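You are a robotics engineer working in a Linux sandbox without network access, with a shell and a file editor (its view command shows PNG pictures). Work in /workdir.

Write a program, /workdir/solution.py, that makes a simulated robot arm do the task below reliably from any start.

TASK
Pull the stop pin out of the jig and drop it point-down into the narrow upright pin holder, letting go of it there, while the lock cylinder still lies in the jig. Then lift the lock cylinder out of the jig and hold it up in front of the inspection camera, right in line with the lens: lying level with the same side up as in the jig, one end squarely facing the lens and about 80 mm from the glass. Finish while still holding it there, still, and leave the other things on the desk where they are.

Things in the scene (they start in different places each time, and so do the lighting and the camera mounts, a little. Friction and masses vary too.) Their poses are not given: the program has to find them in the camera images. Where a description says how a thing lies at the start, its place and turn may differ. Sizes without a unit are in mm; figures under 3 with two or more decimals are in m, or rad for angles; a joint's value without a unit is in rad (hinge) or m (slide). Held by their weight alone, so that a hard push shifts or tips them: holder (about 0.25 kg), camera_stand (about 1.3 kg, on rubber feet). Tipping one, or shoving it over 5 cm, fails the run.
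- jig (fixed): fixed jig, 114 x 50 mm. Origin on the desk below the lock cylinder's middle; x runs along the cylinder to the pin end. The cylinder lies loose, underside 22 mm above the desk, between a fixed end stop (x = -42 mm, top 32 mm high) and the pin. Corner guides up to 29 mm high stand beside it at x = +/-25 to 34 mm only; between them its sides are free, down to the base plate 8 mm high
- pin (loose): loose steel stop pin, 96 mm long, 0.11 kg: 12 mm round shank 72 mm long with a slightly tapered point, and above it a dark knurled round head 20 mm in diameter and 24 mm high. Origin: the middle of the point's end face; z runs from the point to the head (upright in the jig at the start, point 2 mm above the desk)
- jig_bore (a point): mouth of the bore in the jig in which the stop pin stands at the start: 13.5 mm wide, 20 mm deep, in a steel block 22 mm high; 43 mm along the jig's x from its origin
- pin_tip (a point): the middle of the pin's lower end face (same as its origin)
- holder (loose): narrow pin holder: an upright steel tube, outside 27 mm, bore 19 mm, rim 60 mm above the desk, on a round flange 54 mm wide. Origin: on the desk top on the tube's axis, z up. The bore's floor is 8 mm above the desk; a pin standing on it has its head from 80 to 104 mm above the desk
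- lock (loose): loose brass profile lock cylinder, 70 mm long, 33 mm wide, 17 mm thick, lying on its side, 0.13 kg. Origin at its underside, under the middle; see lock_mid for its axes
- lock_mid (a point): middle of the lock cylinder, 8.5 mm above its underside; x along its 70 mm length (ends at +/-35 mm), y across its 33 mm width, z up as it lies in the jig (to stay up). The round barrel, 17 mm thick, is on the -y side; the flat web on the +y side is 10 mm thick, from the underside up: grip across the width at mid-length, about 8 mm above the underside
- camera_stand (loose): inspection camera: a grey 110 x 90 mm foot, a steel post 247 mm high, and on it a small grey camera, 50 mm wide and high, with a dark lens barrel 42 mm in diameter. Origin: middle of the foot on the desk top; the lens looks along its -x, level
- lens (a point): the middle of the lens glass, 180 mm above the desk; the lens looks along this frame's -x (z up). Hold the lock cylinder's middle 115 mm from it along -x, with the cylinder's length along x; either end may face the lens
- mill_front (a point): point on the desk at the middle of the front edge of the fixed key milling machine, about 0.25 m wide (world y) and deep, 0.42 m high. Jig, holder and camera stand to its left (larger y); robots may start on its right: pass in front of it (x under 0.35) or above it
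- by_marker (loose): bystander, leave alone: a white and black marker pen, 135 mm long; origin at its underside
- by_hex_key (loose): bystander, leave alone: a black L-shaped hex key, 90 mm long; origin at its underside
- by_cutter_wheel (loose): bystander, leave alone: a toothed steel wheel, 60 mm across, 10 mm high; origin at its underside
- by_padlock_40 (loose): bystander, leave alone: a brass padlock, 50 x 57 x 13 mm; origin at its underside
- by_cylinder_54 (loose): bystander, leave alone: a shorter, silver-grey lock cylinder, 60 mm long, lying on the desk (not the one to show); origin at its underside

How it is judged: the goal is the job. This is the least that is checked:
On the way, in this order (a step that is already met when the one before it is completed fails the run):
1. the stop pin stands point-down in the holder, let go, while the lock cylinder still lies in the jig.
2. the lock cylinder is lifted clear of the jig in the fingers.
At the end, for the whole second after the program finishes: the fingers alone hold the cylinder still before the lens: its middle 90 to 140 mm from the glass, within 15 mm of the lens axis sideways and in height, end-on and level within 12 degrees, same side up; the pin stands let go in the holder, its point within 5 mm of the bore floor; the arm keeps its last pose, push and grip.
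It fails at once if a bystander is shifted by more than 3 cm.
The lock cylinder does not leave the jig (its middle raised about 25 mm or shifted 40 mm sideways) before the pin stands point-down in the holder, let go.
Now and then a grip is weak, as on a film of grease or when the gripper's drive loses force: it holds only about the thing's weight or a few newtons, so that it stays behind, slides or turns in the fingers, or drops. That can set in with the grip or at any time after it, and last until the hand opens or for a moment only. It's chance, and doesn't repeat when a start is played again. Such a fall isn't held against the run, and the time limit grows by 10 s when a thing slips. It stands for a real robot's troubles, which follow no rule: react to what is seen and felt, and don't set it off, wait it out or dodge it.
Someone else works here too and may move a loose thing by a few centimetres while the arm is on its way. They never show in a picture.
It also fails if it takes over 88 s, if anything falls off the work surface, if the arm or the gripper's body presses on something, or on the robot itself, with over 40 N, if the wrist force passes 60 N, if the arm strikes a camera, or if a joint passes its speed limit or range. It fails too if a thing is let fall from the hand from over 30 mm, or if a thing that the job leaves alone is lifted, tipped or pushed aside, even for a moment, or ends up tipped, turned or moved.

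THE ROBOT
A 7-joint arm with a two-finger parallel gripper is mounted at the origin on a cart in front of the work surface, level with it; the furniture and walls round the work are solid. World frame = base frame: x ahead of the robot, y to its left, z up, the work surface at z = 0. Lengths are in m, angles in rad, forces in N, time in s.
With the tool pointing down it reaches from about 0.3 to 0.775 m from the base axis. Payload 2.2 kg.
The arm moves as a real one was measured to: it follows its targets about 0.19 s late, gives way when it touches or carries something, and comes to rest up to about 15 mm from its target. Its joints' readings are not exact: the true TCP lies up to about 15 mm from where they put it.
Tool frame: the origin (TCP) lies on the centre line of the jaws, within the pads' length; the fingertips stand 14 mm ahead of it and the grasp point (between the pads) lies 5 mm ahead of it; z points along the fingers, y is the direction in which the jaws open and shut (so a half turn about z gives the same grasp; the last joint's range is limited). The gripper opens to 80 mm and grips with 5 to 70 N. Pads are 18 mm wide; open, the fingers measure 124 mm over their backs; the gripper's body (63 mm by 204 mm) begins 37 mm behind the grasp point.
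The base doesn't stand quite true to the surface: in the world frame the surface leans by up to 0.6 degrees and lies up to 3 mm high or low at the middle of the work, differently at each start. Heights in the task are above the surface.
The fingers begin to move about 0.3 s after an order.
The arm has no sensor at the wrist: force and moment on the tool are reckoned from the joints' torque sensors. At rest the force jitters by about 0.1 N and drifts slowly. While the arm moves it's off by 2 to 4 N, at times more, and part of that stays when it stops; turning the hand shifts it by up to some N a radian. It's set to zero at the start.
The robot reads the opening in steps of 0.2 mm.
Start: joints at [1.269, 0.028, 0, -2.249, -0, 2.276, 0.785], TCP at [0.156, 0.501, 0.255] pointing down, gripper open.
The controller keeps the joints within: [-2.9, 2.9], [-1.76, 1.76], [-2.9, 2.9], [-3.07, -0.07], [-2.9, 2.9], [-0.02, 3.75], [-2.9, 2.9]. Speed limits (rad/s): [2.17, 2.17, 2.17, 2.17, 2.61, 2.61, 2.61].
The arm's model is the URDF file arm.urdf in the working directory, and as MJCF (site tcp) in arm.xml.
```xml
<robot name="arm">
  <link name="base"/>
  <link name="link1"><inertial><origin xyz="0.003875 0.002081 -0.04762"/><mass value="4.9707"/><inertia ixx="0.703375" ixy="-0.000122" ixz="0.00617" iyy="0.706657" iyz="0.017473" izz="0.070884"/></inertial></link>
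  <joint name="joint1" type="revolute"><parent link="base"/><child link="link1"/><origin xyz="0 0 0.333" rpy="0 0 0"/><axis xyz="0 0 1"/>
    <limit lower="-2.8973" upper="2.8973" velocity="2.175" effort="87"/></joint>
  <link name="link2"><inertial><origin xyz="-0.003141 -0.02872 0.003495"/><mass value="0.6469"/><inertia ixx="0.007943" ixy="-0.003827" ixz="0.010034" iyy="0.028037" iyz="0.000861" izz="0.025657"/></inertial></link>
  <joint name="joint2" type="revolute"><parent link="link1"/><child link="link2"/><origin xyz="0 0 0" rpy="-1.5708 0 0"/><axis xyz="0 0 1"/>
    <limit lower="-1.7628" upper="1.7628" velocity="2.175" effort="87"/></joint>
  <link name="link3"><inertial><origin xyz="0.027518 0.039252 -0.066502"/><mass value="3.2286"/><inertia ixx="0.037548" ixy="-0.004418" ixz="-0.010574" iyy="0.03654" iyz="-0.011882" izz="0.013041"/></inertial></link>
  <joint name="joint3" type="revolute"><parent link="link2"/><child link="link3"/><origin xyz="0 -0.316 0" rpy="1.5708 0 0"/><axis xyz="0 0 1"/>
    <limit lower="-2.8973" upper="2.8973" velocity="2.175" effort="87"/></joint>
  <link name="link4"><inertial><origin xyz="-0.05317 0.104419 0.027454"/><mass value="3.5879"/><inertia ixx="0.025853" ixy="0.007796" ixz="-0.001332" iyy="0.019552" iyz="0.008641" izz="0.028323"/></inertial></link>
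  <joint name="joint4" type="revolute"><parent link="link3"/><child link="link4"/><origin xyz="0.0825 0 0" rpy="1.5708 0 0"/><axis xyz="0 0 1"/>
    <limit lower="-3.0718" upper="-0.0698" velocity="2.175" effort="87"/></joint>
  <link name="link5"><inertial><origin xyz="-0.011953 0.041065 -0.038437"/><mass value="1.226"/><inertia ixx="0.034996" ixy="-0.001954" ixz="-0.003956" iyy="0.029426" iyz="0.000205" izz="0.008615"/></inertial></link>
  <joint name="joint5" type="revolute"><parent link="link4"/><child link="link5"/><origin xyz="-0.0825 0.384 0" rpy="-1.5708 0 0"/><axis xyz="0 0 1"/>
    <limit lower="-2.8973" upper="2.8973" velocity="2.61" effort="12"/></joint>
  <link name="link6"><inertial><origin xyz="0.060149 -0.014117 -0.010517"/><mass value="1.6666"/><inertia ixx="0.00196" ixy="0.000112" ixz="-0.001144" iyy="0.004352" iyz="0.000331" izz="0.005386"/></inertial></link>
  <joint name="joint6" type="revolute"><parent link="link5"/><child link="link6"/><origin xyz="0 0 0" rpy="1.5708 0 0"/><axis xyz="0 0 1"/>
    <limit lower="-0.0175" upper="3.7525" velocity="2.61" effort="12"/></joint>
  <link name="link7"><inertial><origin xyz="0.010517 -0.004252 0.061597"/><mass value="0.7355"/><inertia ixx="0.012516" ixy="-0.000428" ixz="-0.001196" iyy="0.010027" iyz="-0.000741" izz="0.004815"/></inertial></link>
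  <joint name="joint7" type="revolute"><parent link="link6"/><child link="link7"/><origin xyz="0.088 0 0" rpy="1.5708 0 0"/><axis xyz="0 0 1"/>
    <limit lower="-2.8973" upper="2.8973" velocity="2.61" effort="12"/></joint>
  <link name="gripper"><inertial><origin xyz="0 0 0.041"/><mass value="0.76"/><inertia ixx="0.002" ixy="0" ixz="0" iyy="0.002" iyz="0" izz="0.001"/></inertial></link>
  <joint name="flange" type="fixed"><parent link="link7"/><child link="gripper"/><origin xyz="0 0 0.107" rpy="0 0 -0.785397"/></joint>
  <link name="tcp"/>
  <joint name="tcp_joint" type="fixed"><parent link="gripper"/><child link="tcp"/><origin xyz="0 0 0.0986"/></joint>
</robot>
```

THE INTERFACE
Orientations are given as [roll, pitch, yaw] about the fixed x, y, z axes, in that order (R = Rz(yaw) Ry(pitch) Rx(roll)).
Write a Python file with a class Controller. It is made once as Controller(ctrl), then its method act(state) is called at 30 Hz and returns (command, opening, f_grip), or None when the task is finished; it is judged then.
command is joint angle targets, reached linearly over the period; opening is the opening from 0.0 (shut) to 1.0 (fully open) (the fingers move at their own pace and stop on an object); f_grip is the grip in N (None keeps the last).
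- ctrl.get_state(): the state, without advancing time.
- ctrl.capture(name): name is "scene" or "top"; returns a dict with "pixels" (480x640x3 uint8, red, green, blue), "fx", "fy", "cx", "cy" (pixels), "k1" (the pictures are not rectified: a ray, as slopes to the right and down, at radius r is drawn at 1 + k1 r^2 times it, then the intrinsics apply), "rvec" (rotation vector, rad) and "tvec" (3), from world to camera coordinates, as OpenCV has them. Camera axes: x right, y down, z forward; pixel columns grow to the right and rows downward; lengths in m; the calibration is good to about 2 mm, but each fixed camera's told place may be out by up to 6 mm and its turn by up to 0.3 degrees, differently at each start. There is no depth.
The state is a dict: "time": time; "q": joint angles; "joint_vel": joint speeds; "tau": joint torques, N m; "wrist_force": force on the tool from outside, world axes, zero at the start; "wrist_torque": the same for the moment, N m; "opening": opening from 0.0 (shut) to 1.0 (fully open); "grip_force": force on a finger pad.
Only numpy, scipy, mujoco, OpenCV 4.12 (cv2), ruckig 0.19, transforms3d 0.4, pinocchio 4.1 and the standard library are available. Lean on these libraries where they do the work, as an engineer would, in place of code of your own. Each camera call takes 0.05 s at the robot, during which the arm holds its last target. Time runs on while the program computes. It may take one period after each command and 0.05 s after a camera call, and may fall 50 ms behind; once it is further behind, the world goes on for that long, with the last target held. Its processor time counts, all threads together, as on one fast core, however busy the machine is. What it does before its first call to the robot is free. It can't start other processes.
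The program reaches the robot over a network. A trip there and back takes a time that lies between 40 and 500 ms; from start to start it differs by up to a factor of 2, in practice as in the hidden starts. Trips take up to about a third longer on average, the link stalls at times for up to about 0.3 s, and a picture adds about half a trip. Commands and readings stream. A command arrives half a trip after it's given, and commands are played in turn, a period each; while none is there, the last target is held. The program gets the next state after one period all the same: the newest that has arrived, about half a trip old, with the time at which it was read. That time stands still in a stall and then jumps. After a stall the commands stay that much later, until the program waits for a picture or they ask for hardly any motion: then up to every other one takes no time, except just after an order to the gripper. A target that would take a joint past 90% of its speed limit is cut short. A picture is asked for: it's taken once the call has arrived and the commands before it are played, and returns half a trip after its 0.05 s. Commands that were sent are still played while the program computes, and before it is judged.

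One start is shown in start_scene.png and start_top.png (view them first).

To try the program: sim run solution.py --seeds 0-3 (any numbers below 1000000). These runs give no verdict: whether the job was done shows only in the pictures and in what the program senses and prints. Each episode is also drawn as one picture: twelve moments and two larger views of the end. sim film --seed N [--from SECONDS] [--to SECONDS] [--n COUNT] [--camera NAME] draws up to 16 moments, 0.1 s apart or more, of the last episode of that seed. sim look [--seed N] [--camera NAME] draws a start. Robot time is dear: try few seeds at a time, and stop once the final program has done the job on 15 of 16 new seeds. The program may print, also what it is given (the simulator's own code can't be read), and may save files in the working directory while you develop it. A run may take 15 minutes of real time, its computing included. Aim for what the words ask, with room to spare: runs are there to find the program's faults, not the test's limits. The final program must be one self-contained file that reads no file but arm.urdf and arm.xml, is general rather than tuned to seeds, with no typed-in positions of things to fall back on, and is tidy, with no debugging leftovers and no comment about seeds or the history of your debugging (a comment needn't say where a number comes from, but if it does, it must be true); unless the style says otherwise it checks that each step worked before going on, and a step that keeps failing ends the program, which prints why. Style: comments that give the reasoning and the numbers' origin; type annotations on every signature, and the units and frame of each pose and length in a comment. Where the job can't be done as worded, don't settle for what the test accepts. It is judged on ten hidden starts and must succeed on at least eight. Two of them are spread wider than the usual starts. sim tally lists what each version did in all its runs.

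View /workdir/start_scene.png

View /workdir/start_top.png

```bash
cd /workdir; ls -la; cat arm.xml; sim --help; sim run --help; sim look --help; sim film --help; nproc; python -V
```

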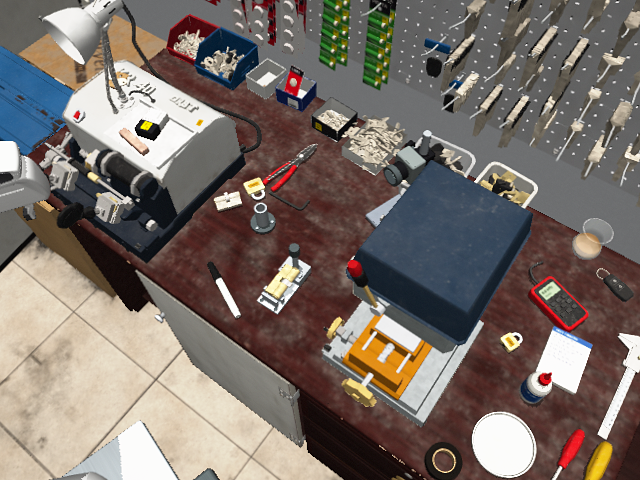

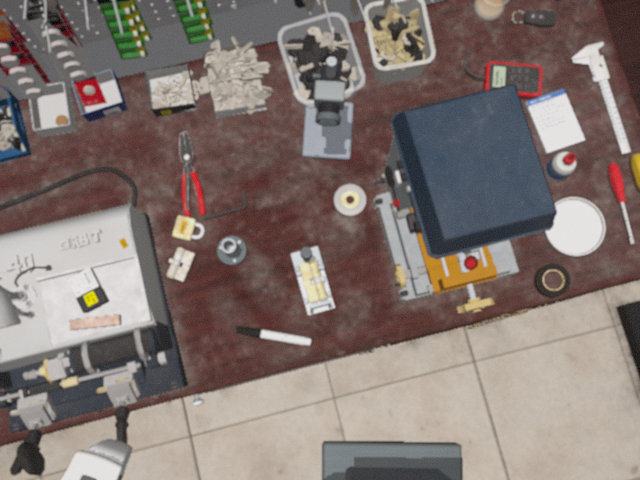

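```text
total 1052
drwxr-xr-x  3 agent agent   4096 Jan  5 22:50 .
drwxr-xr-x 23 root  root    4096 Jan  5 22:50 ..
-rw-r--r--  1 agent agent   3571 Jan  1  1970 arm.urdf
-rw-r--r--  1 agent agent   2543 Jan  1  1970 arm.xml
drwxr-xr-x  2 agent agent   4096 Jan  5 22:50 pics
-rw-r--r--  1 agent agent 532208 Jan  1  1970 start_scene.png
-rw-r--r--  1 agent agent 521234 Jan  1  1970 start_top.png
<mujoco model="arm">
  <compiler angle="radian" eulerseq="XYZ"/>
  <worldbody>
    <body name="link1" pos="0 0 0.333" euler="0 0 0">
      <joint name="joint1" axis="0 0 1" range="-2.8973 2.8973" armature="0.187"/>
      <inertial pos="0.003875 0.002081 -0.04762" mass="4.9707" fullinertia="0.703375 0.706657 0.070884 -0.000122 0.00617 0.017473"/>
      <body name="link2" pos="0 0 0" euler="-1.5708 0 0">
        <joint name="joint2" axis="0 0 1" range="-1.7628 1.7628" armature="0.0886"/>
        <inertial pos="-0.003141 -0.02872 0.003495" mass="0.6469" fullinertia="0.007943 0.028037 0.025657 -0.003827 0.010034 0.000861"/>
        <body name="link3" pos="0 -0.316 0" euler="1.5708 0 0">
          <joint name="joint3" axis="0 0 1" range="-2.8973 2.8973" armature="0.0942"/>
          <inertial pos="0.027518 0.039252 -0.066502" mass="3.2286" fullinertia="0.037548 0.03654 0.013041 -0.004418 -0.010574 -0.011882"/>
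          <body name="link4" pos="0.0825 0 0" euler="1.5708 0 0">
            <joint name="joint4" axis="0 0 1" range="-3.0718 -0.0698" armature="0.119"/>
            <inertial pos="-0.05317 0.104419 0.027454" mass="3.5879" fullinertia="0.025853 0.019552 0.028323 0.007796 -0.001332 0.008641"/>
            <body name="link5" pos="-0.0825 0.384 0" euler="-1.5708 0 0">
              <joint name="joint5" axis="0 0 1" range="-2.8973 2.8973" armature="0.0706"/>
              <inertial pos="-0.011953 0.041065 -0.038437" mass="1.226" fullinertia="0.034996 0.029426 0.008615 -0.001954 -0.003956 0.000205"/>
              <body name="link6" pos="0 0 0" euler="1.5708 0 0">
                <joint name="joint6" axis="0 0 1" range="-0.0175 3.7525" armature="0.0382"/>
                <inertial pos="0.060149 -0.014117 -0.010517" mass="1.6666" fullinertia="0.00196 0.004352 0.005386 0.000112 -0.001144 0.000331"/>
                <body name="link7" pos="0.088 0 0" euler="1.5708 0 0">
                  <joint name="joint7" axis="0 0 1" range="-2.8973 2.8973" armature="0.0348"/>
                  <inertial pos="0.010517 -0.004252 0.061597" mass="0.7355" fullinertia="0.012516 0.010027 0.004815 -0.000428 -0.001196 -0.000741"/>
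                  <body name="gripper" pos="0 0 0.107" euler="0 0 -0.785397">
                    <inertial pos="0 0 0.041" mass="0.76" diaginertia="0.002 0.002 0.001"/>
                    <site name="tcp" pos="0 0 0.0986"/>
                  </body>
                </body>
              </body>
            </body>
          </body>
        </body>
      </body>
    </body>
  </worldbody>
</mujoco>usage: sim [-h] {run,look,film,tally} ...

positional arguments:
  {run,look,film,tally}

options:
  -h, --help            show this help message and exit
usage: sim run [-h] [--seeds SEEDS] [--film] program

positional arguments:
  program

options:
  -h, --help     show this help message and exit
  --seeds SEEDS
  --film
usage: sim look [-h] [--seed SEED] [--camera CAMERA]

options:
  -h, --help       show this help message and exit
  --seed SEED
  --camera CAMERA
usage: sim film [-h] [--seed SEED] [--from START] [--to STOP] [--n N]
                [--camera CAMERA]

options:
  -h, --help       show this help message and exit
  --seed SEED
  --from START
  --to STOP
  --n N
  --camera CAMERA
4
Python 3.13.15
```

```bash
cd /workdir; for s in 0 1 2; do sim look --seed $s; done; sim look --seed 1 --camera top; ls -la pics; sim tally
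```

```text
picture: /workdir/pics/look_1.png
picture: /workdir/pics/look_2.png
picture: /workdir/pics/look_3.png
picture: /workdir/pics/look_4.png
total 2064
drwxr-xr-x 2 agent agent   4096 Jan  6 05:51 .
drwxr-xr-x 3 agent agent   4096 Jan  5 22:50 ..
-rw-r--r-- 1 agent agent 513904 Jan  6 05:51 look_1.png
-rw-r--r-- 1 agent agent 531895 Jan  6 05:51 look_2.png
-rw-r--r-- 1 agent agent 528259 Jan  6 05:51 look_3.png
-rw-r--r-- 1 agent agent 527641 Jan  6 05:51 look_4.png
no runs yet
```

View /workdir/pics/look_2.png

View /workdir/pics/look_3.png

View /workdir/pics/look_4.png

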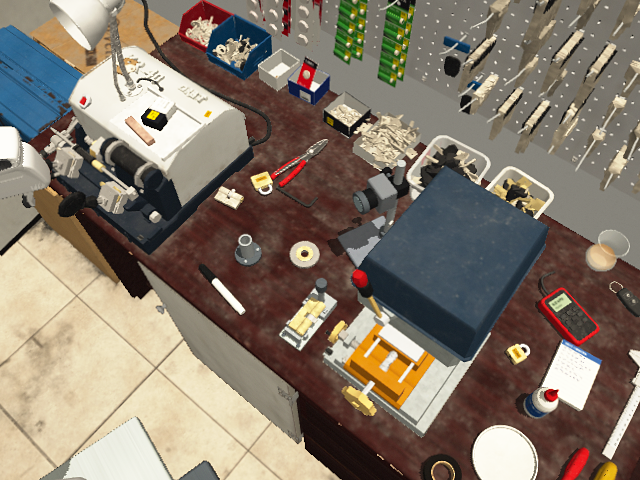

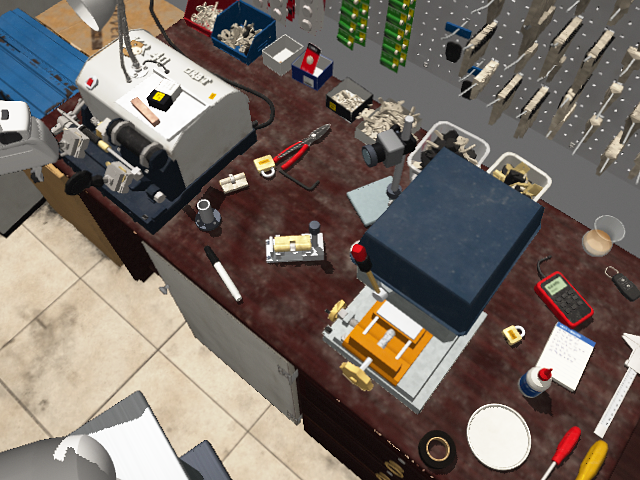

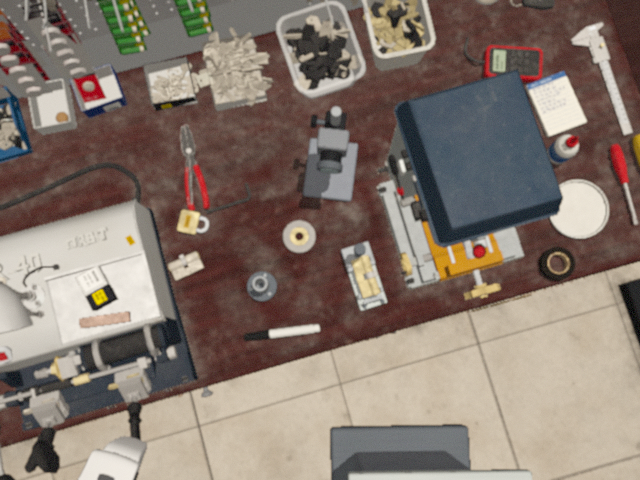

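```bash
cd /workdir; mkdir -p dev data; cat > dev/grab.py <<'E'
import pickle, time, os, numpy as np
class Controller:
    def __init__(s, ctrl):
        s.c=ctrl
    def act(s, st):
        t0=s.c.get_state()['time']
        d={}
        for n in ('scene','top'):
            d[n]=s.c.capture(n); print(n, s.c.get_state()['time'])
        d['top2']=s.c.capture('top'); d['scene2']=s.c.capture('scene')
        d['state']=st
        k=int(abs(d['top']['tvec'][0])*1e7)
        pickle.dump(d,open(f'/workdir/data/start_{k}.pkl','wb'))
        print('KEY',k)
        for n in ('scene','top'): print({a:np.round(b,3) for a,b in d[n].items() if a!='pixels'})
        return None
E
time sim run dev/grab.py --seeds 0-11; ls data
```

```text
seed 0: ran (1.82 s)
  peaks (forces smoothed over 0.04 s; joint_speed as a share of its limit): {'wrist_N': 0.04, 'joint_speed': 0.0}
  printed:
    scene 0.1083
    top 0.2333
    KEY 2222156
    {'fx': np.float64(555.033), 'fy': np.float64(555.033), 'cx': np.float64(317.23), 'cy': np.float64(225.405), 'k1': np.float64(-0.047), 'rvec': array([ 2.481, -0.82 ,  0.197]), 'tvec': array([-0.326,  0.483,  0.858])}
    {'fx': np.float64(781.98), 'fy': np.float64(781.98), 'cx': np.float64(321.211), 'cy': np.float64(236.233), 'k1': np.float64(0.07), 'rvec': array([ 2.131, -2.126,  0.182]), 'tvec': array([0.222, 0.593, 1.341])}
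seed 1: ran (1.89 s)
  peaks (forces smoothed over 0.04 s; joint_speed as a share of its limit): {'wrist_N': 0.04, 'joint_speed': 0.0}
  printed:
    scene 0.1167
    top 0.2667
    KEY 2169077
    {'fx': np.float64(555.033), 'fy': np.float64(555.033), 'cx': np.float64(317.23), 'cy': np.float64(225.405), 'k1': np.float64(-0.047), 'rvec': array([ 2.481, -0.817,  0.217]), 'tvec': array([-0.345,  0.516,  0.838])}
    {'fx': np.float64(781.98), 'fy': np.float64(781.98), 'cx': np.float64(321.211), 'cy': np.float64(236.233), 'k1': np.float64(0.07), 'rvec': array([ 2.13 , -2.171,  0.159]), 'tvec': array([0.217, 0.555, 1.355])}
seed 2: ran (1.92 s)
  peaks (forces smoothed over 0.04 s; joint_speed as a share of its limit): {'wrist_N': 0.03, 'joint_speed': 0.0}
  printed:
    scene 0.1167
    top 0.275
    KEY 2290587
    {'fx': np.float64(555.033), 'fy': np.float64(555.033), 'cx': np.float64(317.23), 'cy': np.float64(225.405), 'k1': np.float64(-0.047), 'rvec': array([ 2.489, -0.799,  0.221]), 'tvec': array([-0.342,  0.476,  0.859])}
    {'fx': np.float64(781.98), 'fy': np.float64(781.98), 'cx': np.float64(321.211), 'cy': np.float64(236.233), 'k1': np.float64(0.07), 'rvec': array([ 2.094, -2.158,  0.17 ]), 'tvec': array([0.229, 0.57 , 1.364])}
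seed 3: ran (1.85 s)
  peaks (forces smoothed over 0.04 s; joint_speed as a share of its limit): {'wrist_N': 0.04, 'joint_speed': 0.0}
  printed:
    scene 0.1167
    top 0.25
    KEY 2187914
    {'fx': np.float64(555.033), 'fy': np.float64(555.033), 'cx': np.float64(317.23), 'cy': np.float64(225.405), 'k1': np.float64(-0.047), 'rvec': array([ 2.501, -0.727,  0.237]), 'tvec': array([-0.356,  0.48 ,  0.85 ])}
    {'fx': np.float64(781.98), 'fy': np.float64(781.98), 'cx': np.float64(321.211), 'cy': np.float64(236.233), 'k1': np.float64(0.07), 'rvec': array([ 2.117, -2.145,  0.171]), 'tvec': array([0.219, 0.569, 1.359])}
seed 4: ran (1.78 s)
  peaks (forces smoothed over 0.04 s; joint_speed as a share of its limit): {'wrist_N': 0.04, 'joint_speed': 0.0}
  printed:
    scene 0.1083
    top 0.225
    KEY 2203878
    {'fx': np.float64(555.033), 'fy': np.float64(555.033), 'cx': np.float64(317.23), 'cy': np.float64(225.405), 'k1': np.float64(-0.047), 'rvec': array([ 2.514, -0.825,  0.213]), 'tvec': array([-0.342,  0.499,  0.875])}
    {'fx': np.float64(781.98), 'fy': np.float64(781.98), 'cx': np.float64(321.211), 'cy': np.float64(236.233), 'k1': np.float64(0.07), 'rvec': array([ 2.101, -2.17 ,  0.191]), 'tvec': array([0.22 , 0.59 , 1.338])}
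seed 5: ran (2.01 s)
  peaks (forces smoothed over 0.04 s; joint_speed as a share of its limit): {'wrist_N': 0.04, 'joint_speed': 0.0}
  printed:
    scene 0.1333
    top 0.3083
    KEY 2194371
    {'fx': np.float64(555.033), 'fy': np.float64(555.033), 'cx': np.float64(317.23), 'cy': np.float64(225.405), 'k1': np.float64(-0.047), 'rvec': array([ 2.448, -0.851,  0.231]), 'tvec': array([-0.326,  0.531,  0.821])}
    {'fx': np.float64(781.98), 'fy': np.float64(781.98), 'cx': np.float64(321.211), 'cy': np.float64(236.233), 'k1': np.float64(0.07), 'rvec': array([ 2.102, -2.145,  0.187]), 'tvec': array([0.219, 0.578, 1.359])}
seed 6: ran (1.94 s)
  peaks (forces smoothed over 0.04 s; joint_speed as a share of its limit): {'wrist_N': 0.03, 'joint_speed': 0.0}
  printed:
    scene 0.125
    top 0.2833
    KEY 1888082
    {'fx': np.float64(555.033), 'fy': np.float64(555.033), 'cx': np.float64(317.23), 'cy': np.float64(225.405), 'k1': np.float64(-0.047), 'rvec': array([ 2.49 , -0.835,  0.205]), 'tvec': array([-0.333,  0.524,  0.865])}
    {'fx': np.float64(781.98), 'fy': np.float64(781.98), 'cx': np.float64(321.211), 'cy': np.float64(236.233), 'k1': np.float64(0.07), 'rvec': array([ 2.161, -2.111,  0.165]), 'tvec': array([0.189, 0.575, 1.374])}
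seed 7: ran (1.77 s)
  peaks (forces smoothed over 0.04 s; joint_speed as a share of its limit): {'wrist_N': 0.07, 'joint_speed': 0.0}
  printed:
    scene 0.1
    top 0.2167
    KEY 1947615
    {'fx': np.float64(555.033), 'fy': np.float64(555.033), 'cx': np.float64(317.23), 'cy': np.float64(225.405), 'k1': np.float64(-0.047), 'rvec': array([ 2.435, -0.872,  0.243]), 'tvec': array([-0.322,  0.513,  0.827])}
    {'fx': np.float64(781.98), 'fy': np.float64(781.98), 'cx': np.float64(321.211), 'cy': np.float64(236.233), 'k1': np.float64(0.07), 'rvec': array([ 2.129, -2.16 ,  0.194]), 'tvec': array([0.195, 0.567, 1.343])}
seed 8: ran (1.86 s)
  peaks (forces smoothed over 0.04 s; joint_speed as a share of its limit): {'wrist_N': 0.04, 'joint_speed': 0.0}
  printed:
    scene 0.1167
    top 0.2583
    KEY 2160806
    {'fx': np.float64(555.033), 'fy': np.float64(555.033), 'cx': np.float64(317.23), 'cy': np.float64(225.405), 'k1': np.float64(-0.047), 'rvec': array([ 2.466, -0.859,  0.259]), 'tvec': array([-0.335,  0.521,  0.847])}
    {'fx': np.float64(781.98), 'fy': np.float64(781.98), 'cx': np.float64(321.211), 'cy': np.float64(236.233), 'k1': np.float64(0.07), 'rvec': array([ 2.102, -2.161,  0.209]), 'tvec': array([0.216, 0.58 , 1.355])}
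seed 9: ran (2.01 s)
  peaks (forces smoothed over 0.04 s; joint_speed as a share of its limit): {'wrist_N': 0.06, 'joint_speed': 0.0}
  printed:
    scene 0.1333
    top 0.3083
    KEY 2228129
    {'fx': np.float64(555.033), 'fy': np.float64(555.033), 'cx': np.float64(317.23), 'cy': np.float64(225.405), 'k1': np.float64(-0.047), 'rvec': array([ 2.501, -0.848,  0.217]), 'tvec': array([-0.32 ,  0.497,  0.847])}
    {'fx': np.float64(781.98), 'fy': np.float64(781.98), 'cx': np.float64(321.211), 'cy': np.float64(236.233), 'k1': np.float64(0.07), 'rvec': array([ 2.134, -2.114,  0.181]), 'tvec': array([0.223, 0.587, 1.357])}
seed 10: ran (1.95 s)
  peaks (forces smoothed over 0.04 s; joint_speed as a share of its limit): {'wrist_N': 0.05, 'joint_speed': 0.0}
  printed:
    scene 0.125
    top 0.275
    KEY 2063300
    {'fx': np.float64(555.033), 'fy': np.float64(555.033), 'cx': np.float64(317.23), 'cy': np.float64(225.405), 'k1': np.float64(-0.047), 'rvec': array([ 2.474, -0.832,  0.246]), 'tvec': array([-0.337,  0.505,  0.834])}
    {'fx': np.float64(781.98), 'fy': np.float64(781.98), 'cx': np.float64(321.211), 'cy': np.float64(236.233), 'k1': np.float64(0.07), 'rvec': array([ 2.111, -2.172,  0.181]), 'tvec': array([0.206, 0.572, 1.378])}
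seed 11: ran (1.92 s)
  peaks (forces smoothed over 0.04 s; joint_speed as a share of its limit): {'wrist_N': 0.05, 'joint_speed': 0.0}
  printed:
    scene 0.125
    top 0.275
    KEY 2080319
    {'fx': np.float64(555.033), 'fy': np.float64(555.033), 'cx': np.float64(317.23), 'cy': np.float64(225.405), 'k1': np.float64(-0.047), 'rvec': array([ 2.501, -0.783,  0.236]), 'tvec': array([-0.33 ,  0.493,  0.859])}
    {'fx': np.float64(781.98), 'fy': np.float64(781.98), 'cx': np.float64(321.211), 'cy': np.float64(236.233), 'k1': np.float64(0.07), 'rvec': array([ 2.131, -2.109,  0.212]), 'tvec': array([0.208, 0.593, 1.322])}
12 run
start_1888082.pkl
start_1947615.pkl
start_2063300.pkl
start_2080319.pkl
start_2160806.pkl
start_2169077.pkl
start_2187914.pkl
start_2194371.pkl
start_2203878.pkl
start_2222156.pkl
start_2228129.pkl
start_2290587.pkl

real	0m22.791s
user	0m0.033s
sys	0m0.000s
```

```bash
cd /workdir/data; i=0; for k in 2222156 2169077 2290587 2187914 2203878 2194371 1888082 1947615 2160806 2228129 2063300 2080319; do mv start_$k.pkl s$i.pkl; i=$((i+1)); done; cd ..; ls pics
cat > dev/util.py <<'E'
import pickle, numpy as np, cv2
def load(i): return pickle.load(open(f'/workdir/data/s{i}.pkl','rb'))
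def proj(c,P):
    R=cv2.Rodrigues(np.array(c['rvec']))[0]; p=np.asarray(P)@R.T+c['tvec']
    s=p[...,:2]/p[...,2:]; s=s*(1+c['k1']*(s**2).sum(-1,keepdims=True))
    return s*[c['fx'],c['fy']]+[c['cx'],c['cy']]
def centre(c):
    R=cv2.Rodrigues(np.array(c['rvec']))[0]; return -R.T@c['tvec']
def ortho(c,z,x0=.25,x1=.85,y0=-.2,y1=.4,res=.001):
    xs=np.arange(x1,x0,-res); ys=np.arange(y1,y0,-res)
    X,Y=np.meshgrid(xs,ys,indexing='ij')
    uv=proj(c,np.stack([X,Y,np.full_like(X,z)],-1)).astype(np.float32)
    return cv2.remap(c['pixels'],uv[...,0],uv[...,1],cv2.INTER_CUBIC)
def save(n,im): cv2.imwrite('/workdir/dev/'+n+'.png',im[...,::-1])
def grid(ims,n):
    ims=list(ims)
    while len(ims)%n: ims.append(np.zeros_like(ims[0]))
    return np.vstack([np.hstack(ims[i:i+n]) for i in range(0,len(ims),n)])
E
cd dev; python -c "
from util import *
d=load(0); print(centre(d['top']),centre(d['scene']), d['state'])
print(np.std(d['top']['pixels'].astype(float)-d['top2']['pixels']),np.std(d['scene']['pixels'].astype(float)-d['scene2']['pixels']))
save('a',grid([ortho(load(i)['top'],0,res=.0015) for i in range(12)],4))
save('b',grid([cv2.resize(load(i)['scene']['pixels'][110:370,180:450],None,fx=1.6,fy=1.6,interpolation=cv2.INTER_CUBIC) for i in range(12)],4))
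"
```

View /workdir/dev/a.png

View /workdir/dev/b.png

```text
look_1.png
look_2.png
look_3.png
look_4.png
[0.35108629 0.21848507 1.42415794] [ 0.26415007 -0.22860151  0.97670902] {'time': 0.0, 'q': array([ 1.26888496e+00,  3.15104990e-02,  1.03917084e-04, -2.24997305e+00,
       -5.15678586e-08,  2.27615265e+00,  7.85403769e-01]), 'joint_vel': array([-0.0020108 , -0.00026804, -0.00170756,  0.00030302,  0.00118768,
        0.00320675,  0.00013899]), 'tau': array([-5.53998806e-02, -3.01235653e+01, -1.06609809e-02,  2.12885707e+01,
        4.69859753e-01,  2.41000407e+00,  5.72177367e-02]), 'wrist_force': array([0., 0., 0.]), 'wrist_torque': array([-0.00215246, -0.00139229, -0.00323764]), 'grip_force': 0.0, 'opening': 0.9993167701863354}
3.7566840536721924 1.1589125668629512
```

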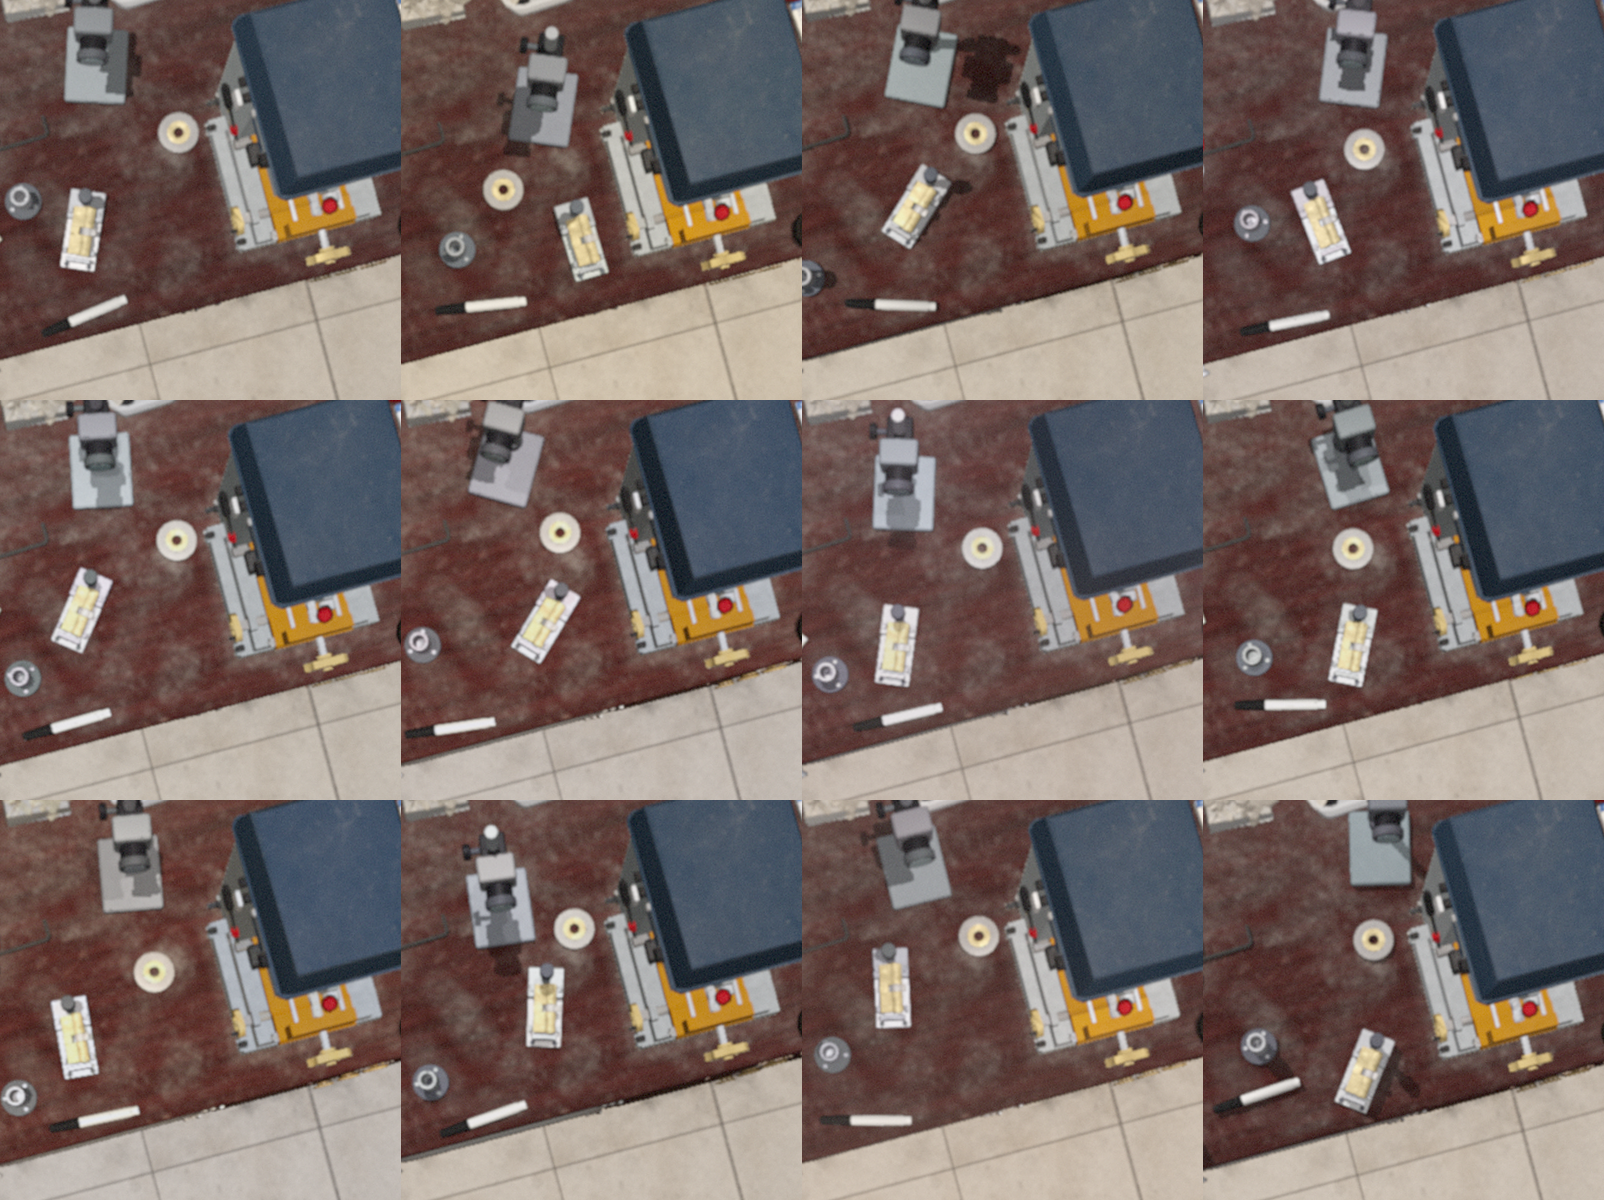

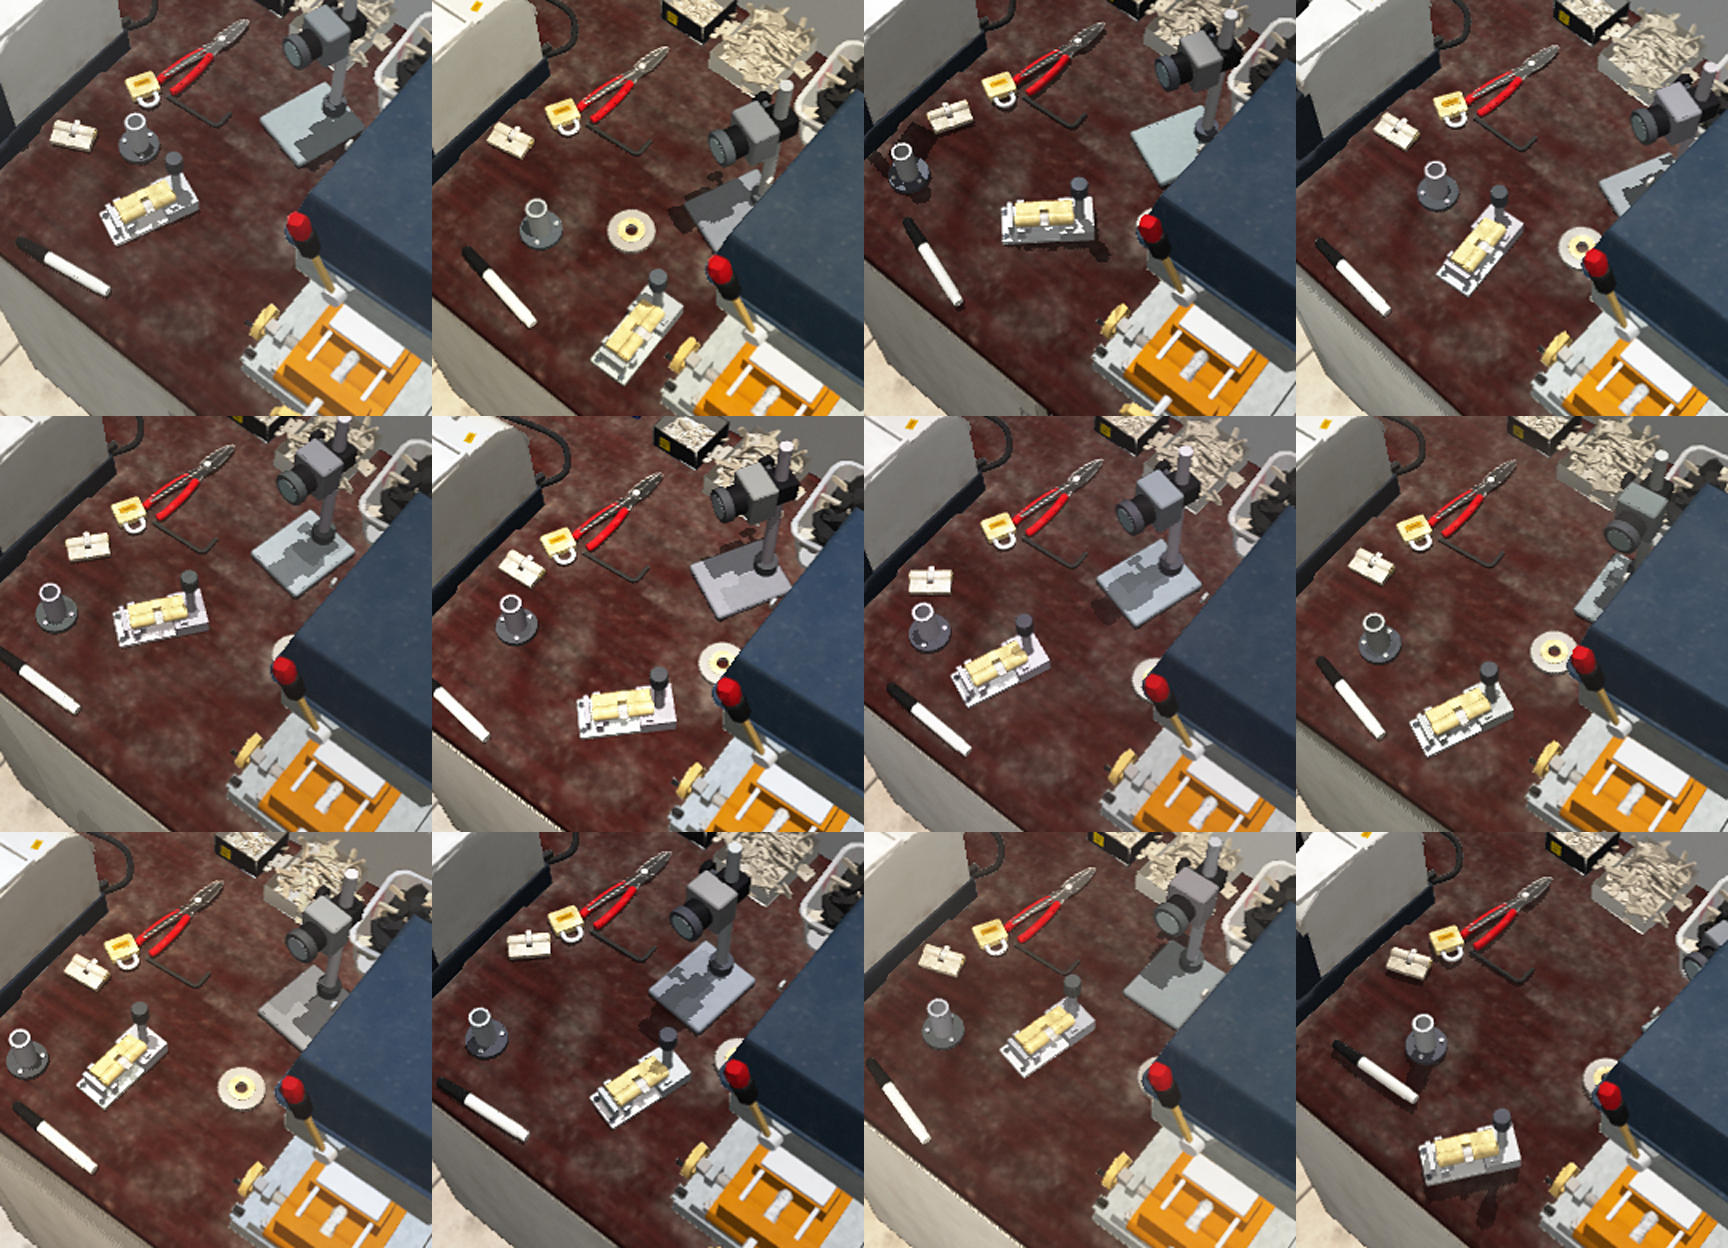

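```bash
cd /workdir/dev; cat >> util.py <<'E'
def crop(c,P,h,z,interp=cv2.INTER_CUBIC,im=None):
    u,v=np.round(proj(c,np.array(P,float))).astype(int)
    im=cv2.copyMakeBorder(c['pixels'] if im is None else im,300,300,300,300,cv2.BORDER_CONSTANT)
    return cv2.resize(im[v-h+300:v+h+300,u-h+300:u+h+300],None,fx=z,fy=z,interpolation=interp)
E
python -c "
from util import *
L=[]
for i,j,h,s in [(0,(.505,.275,.03),(.55,.365,.03),(.76,.255,.12)),(4,(.535,.275,.03),(.43,.365,.03),(.75,.25,.12)),(9,(.54,.185,.03),(.425,.355,.03),(.69,.25,.12))]:
    d=load(i)
    L+=[crop(d['scene'],j,40,5),crop(d['top'],j,40,5),crop(d['scene'],h,25,8),crop(d['top'],h,25,8)]
save('a',grid(L,4))
L=[]
for i,s in [(0,(.76,.255,.12)),(6,(.72,.25,.12)),(9,(.69,.25,.12))]:
    d=load(i)
    L+=[crop(d['scene'],s,70,4)]
for i,s in [(0,(.76,.255,.12)),(6,(.72,.25,.12)),(9,(.69,.25,.12))]:
    d=load(i)
    L+=[crop(d['top'],s,70,4)]
save('b',grid(L,3))
"
```

View /workdir/dev/a.png

View /workdir/dev/b.png

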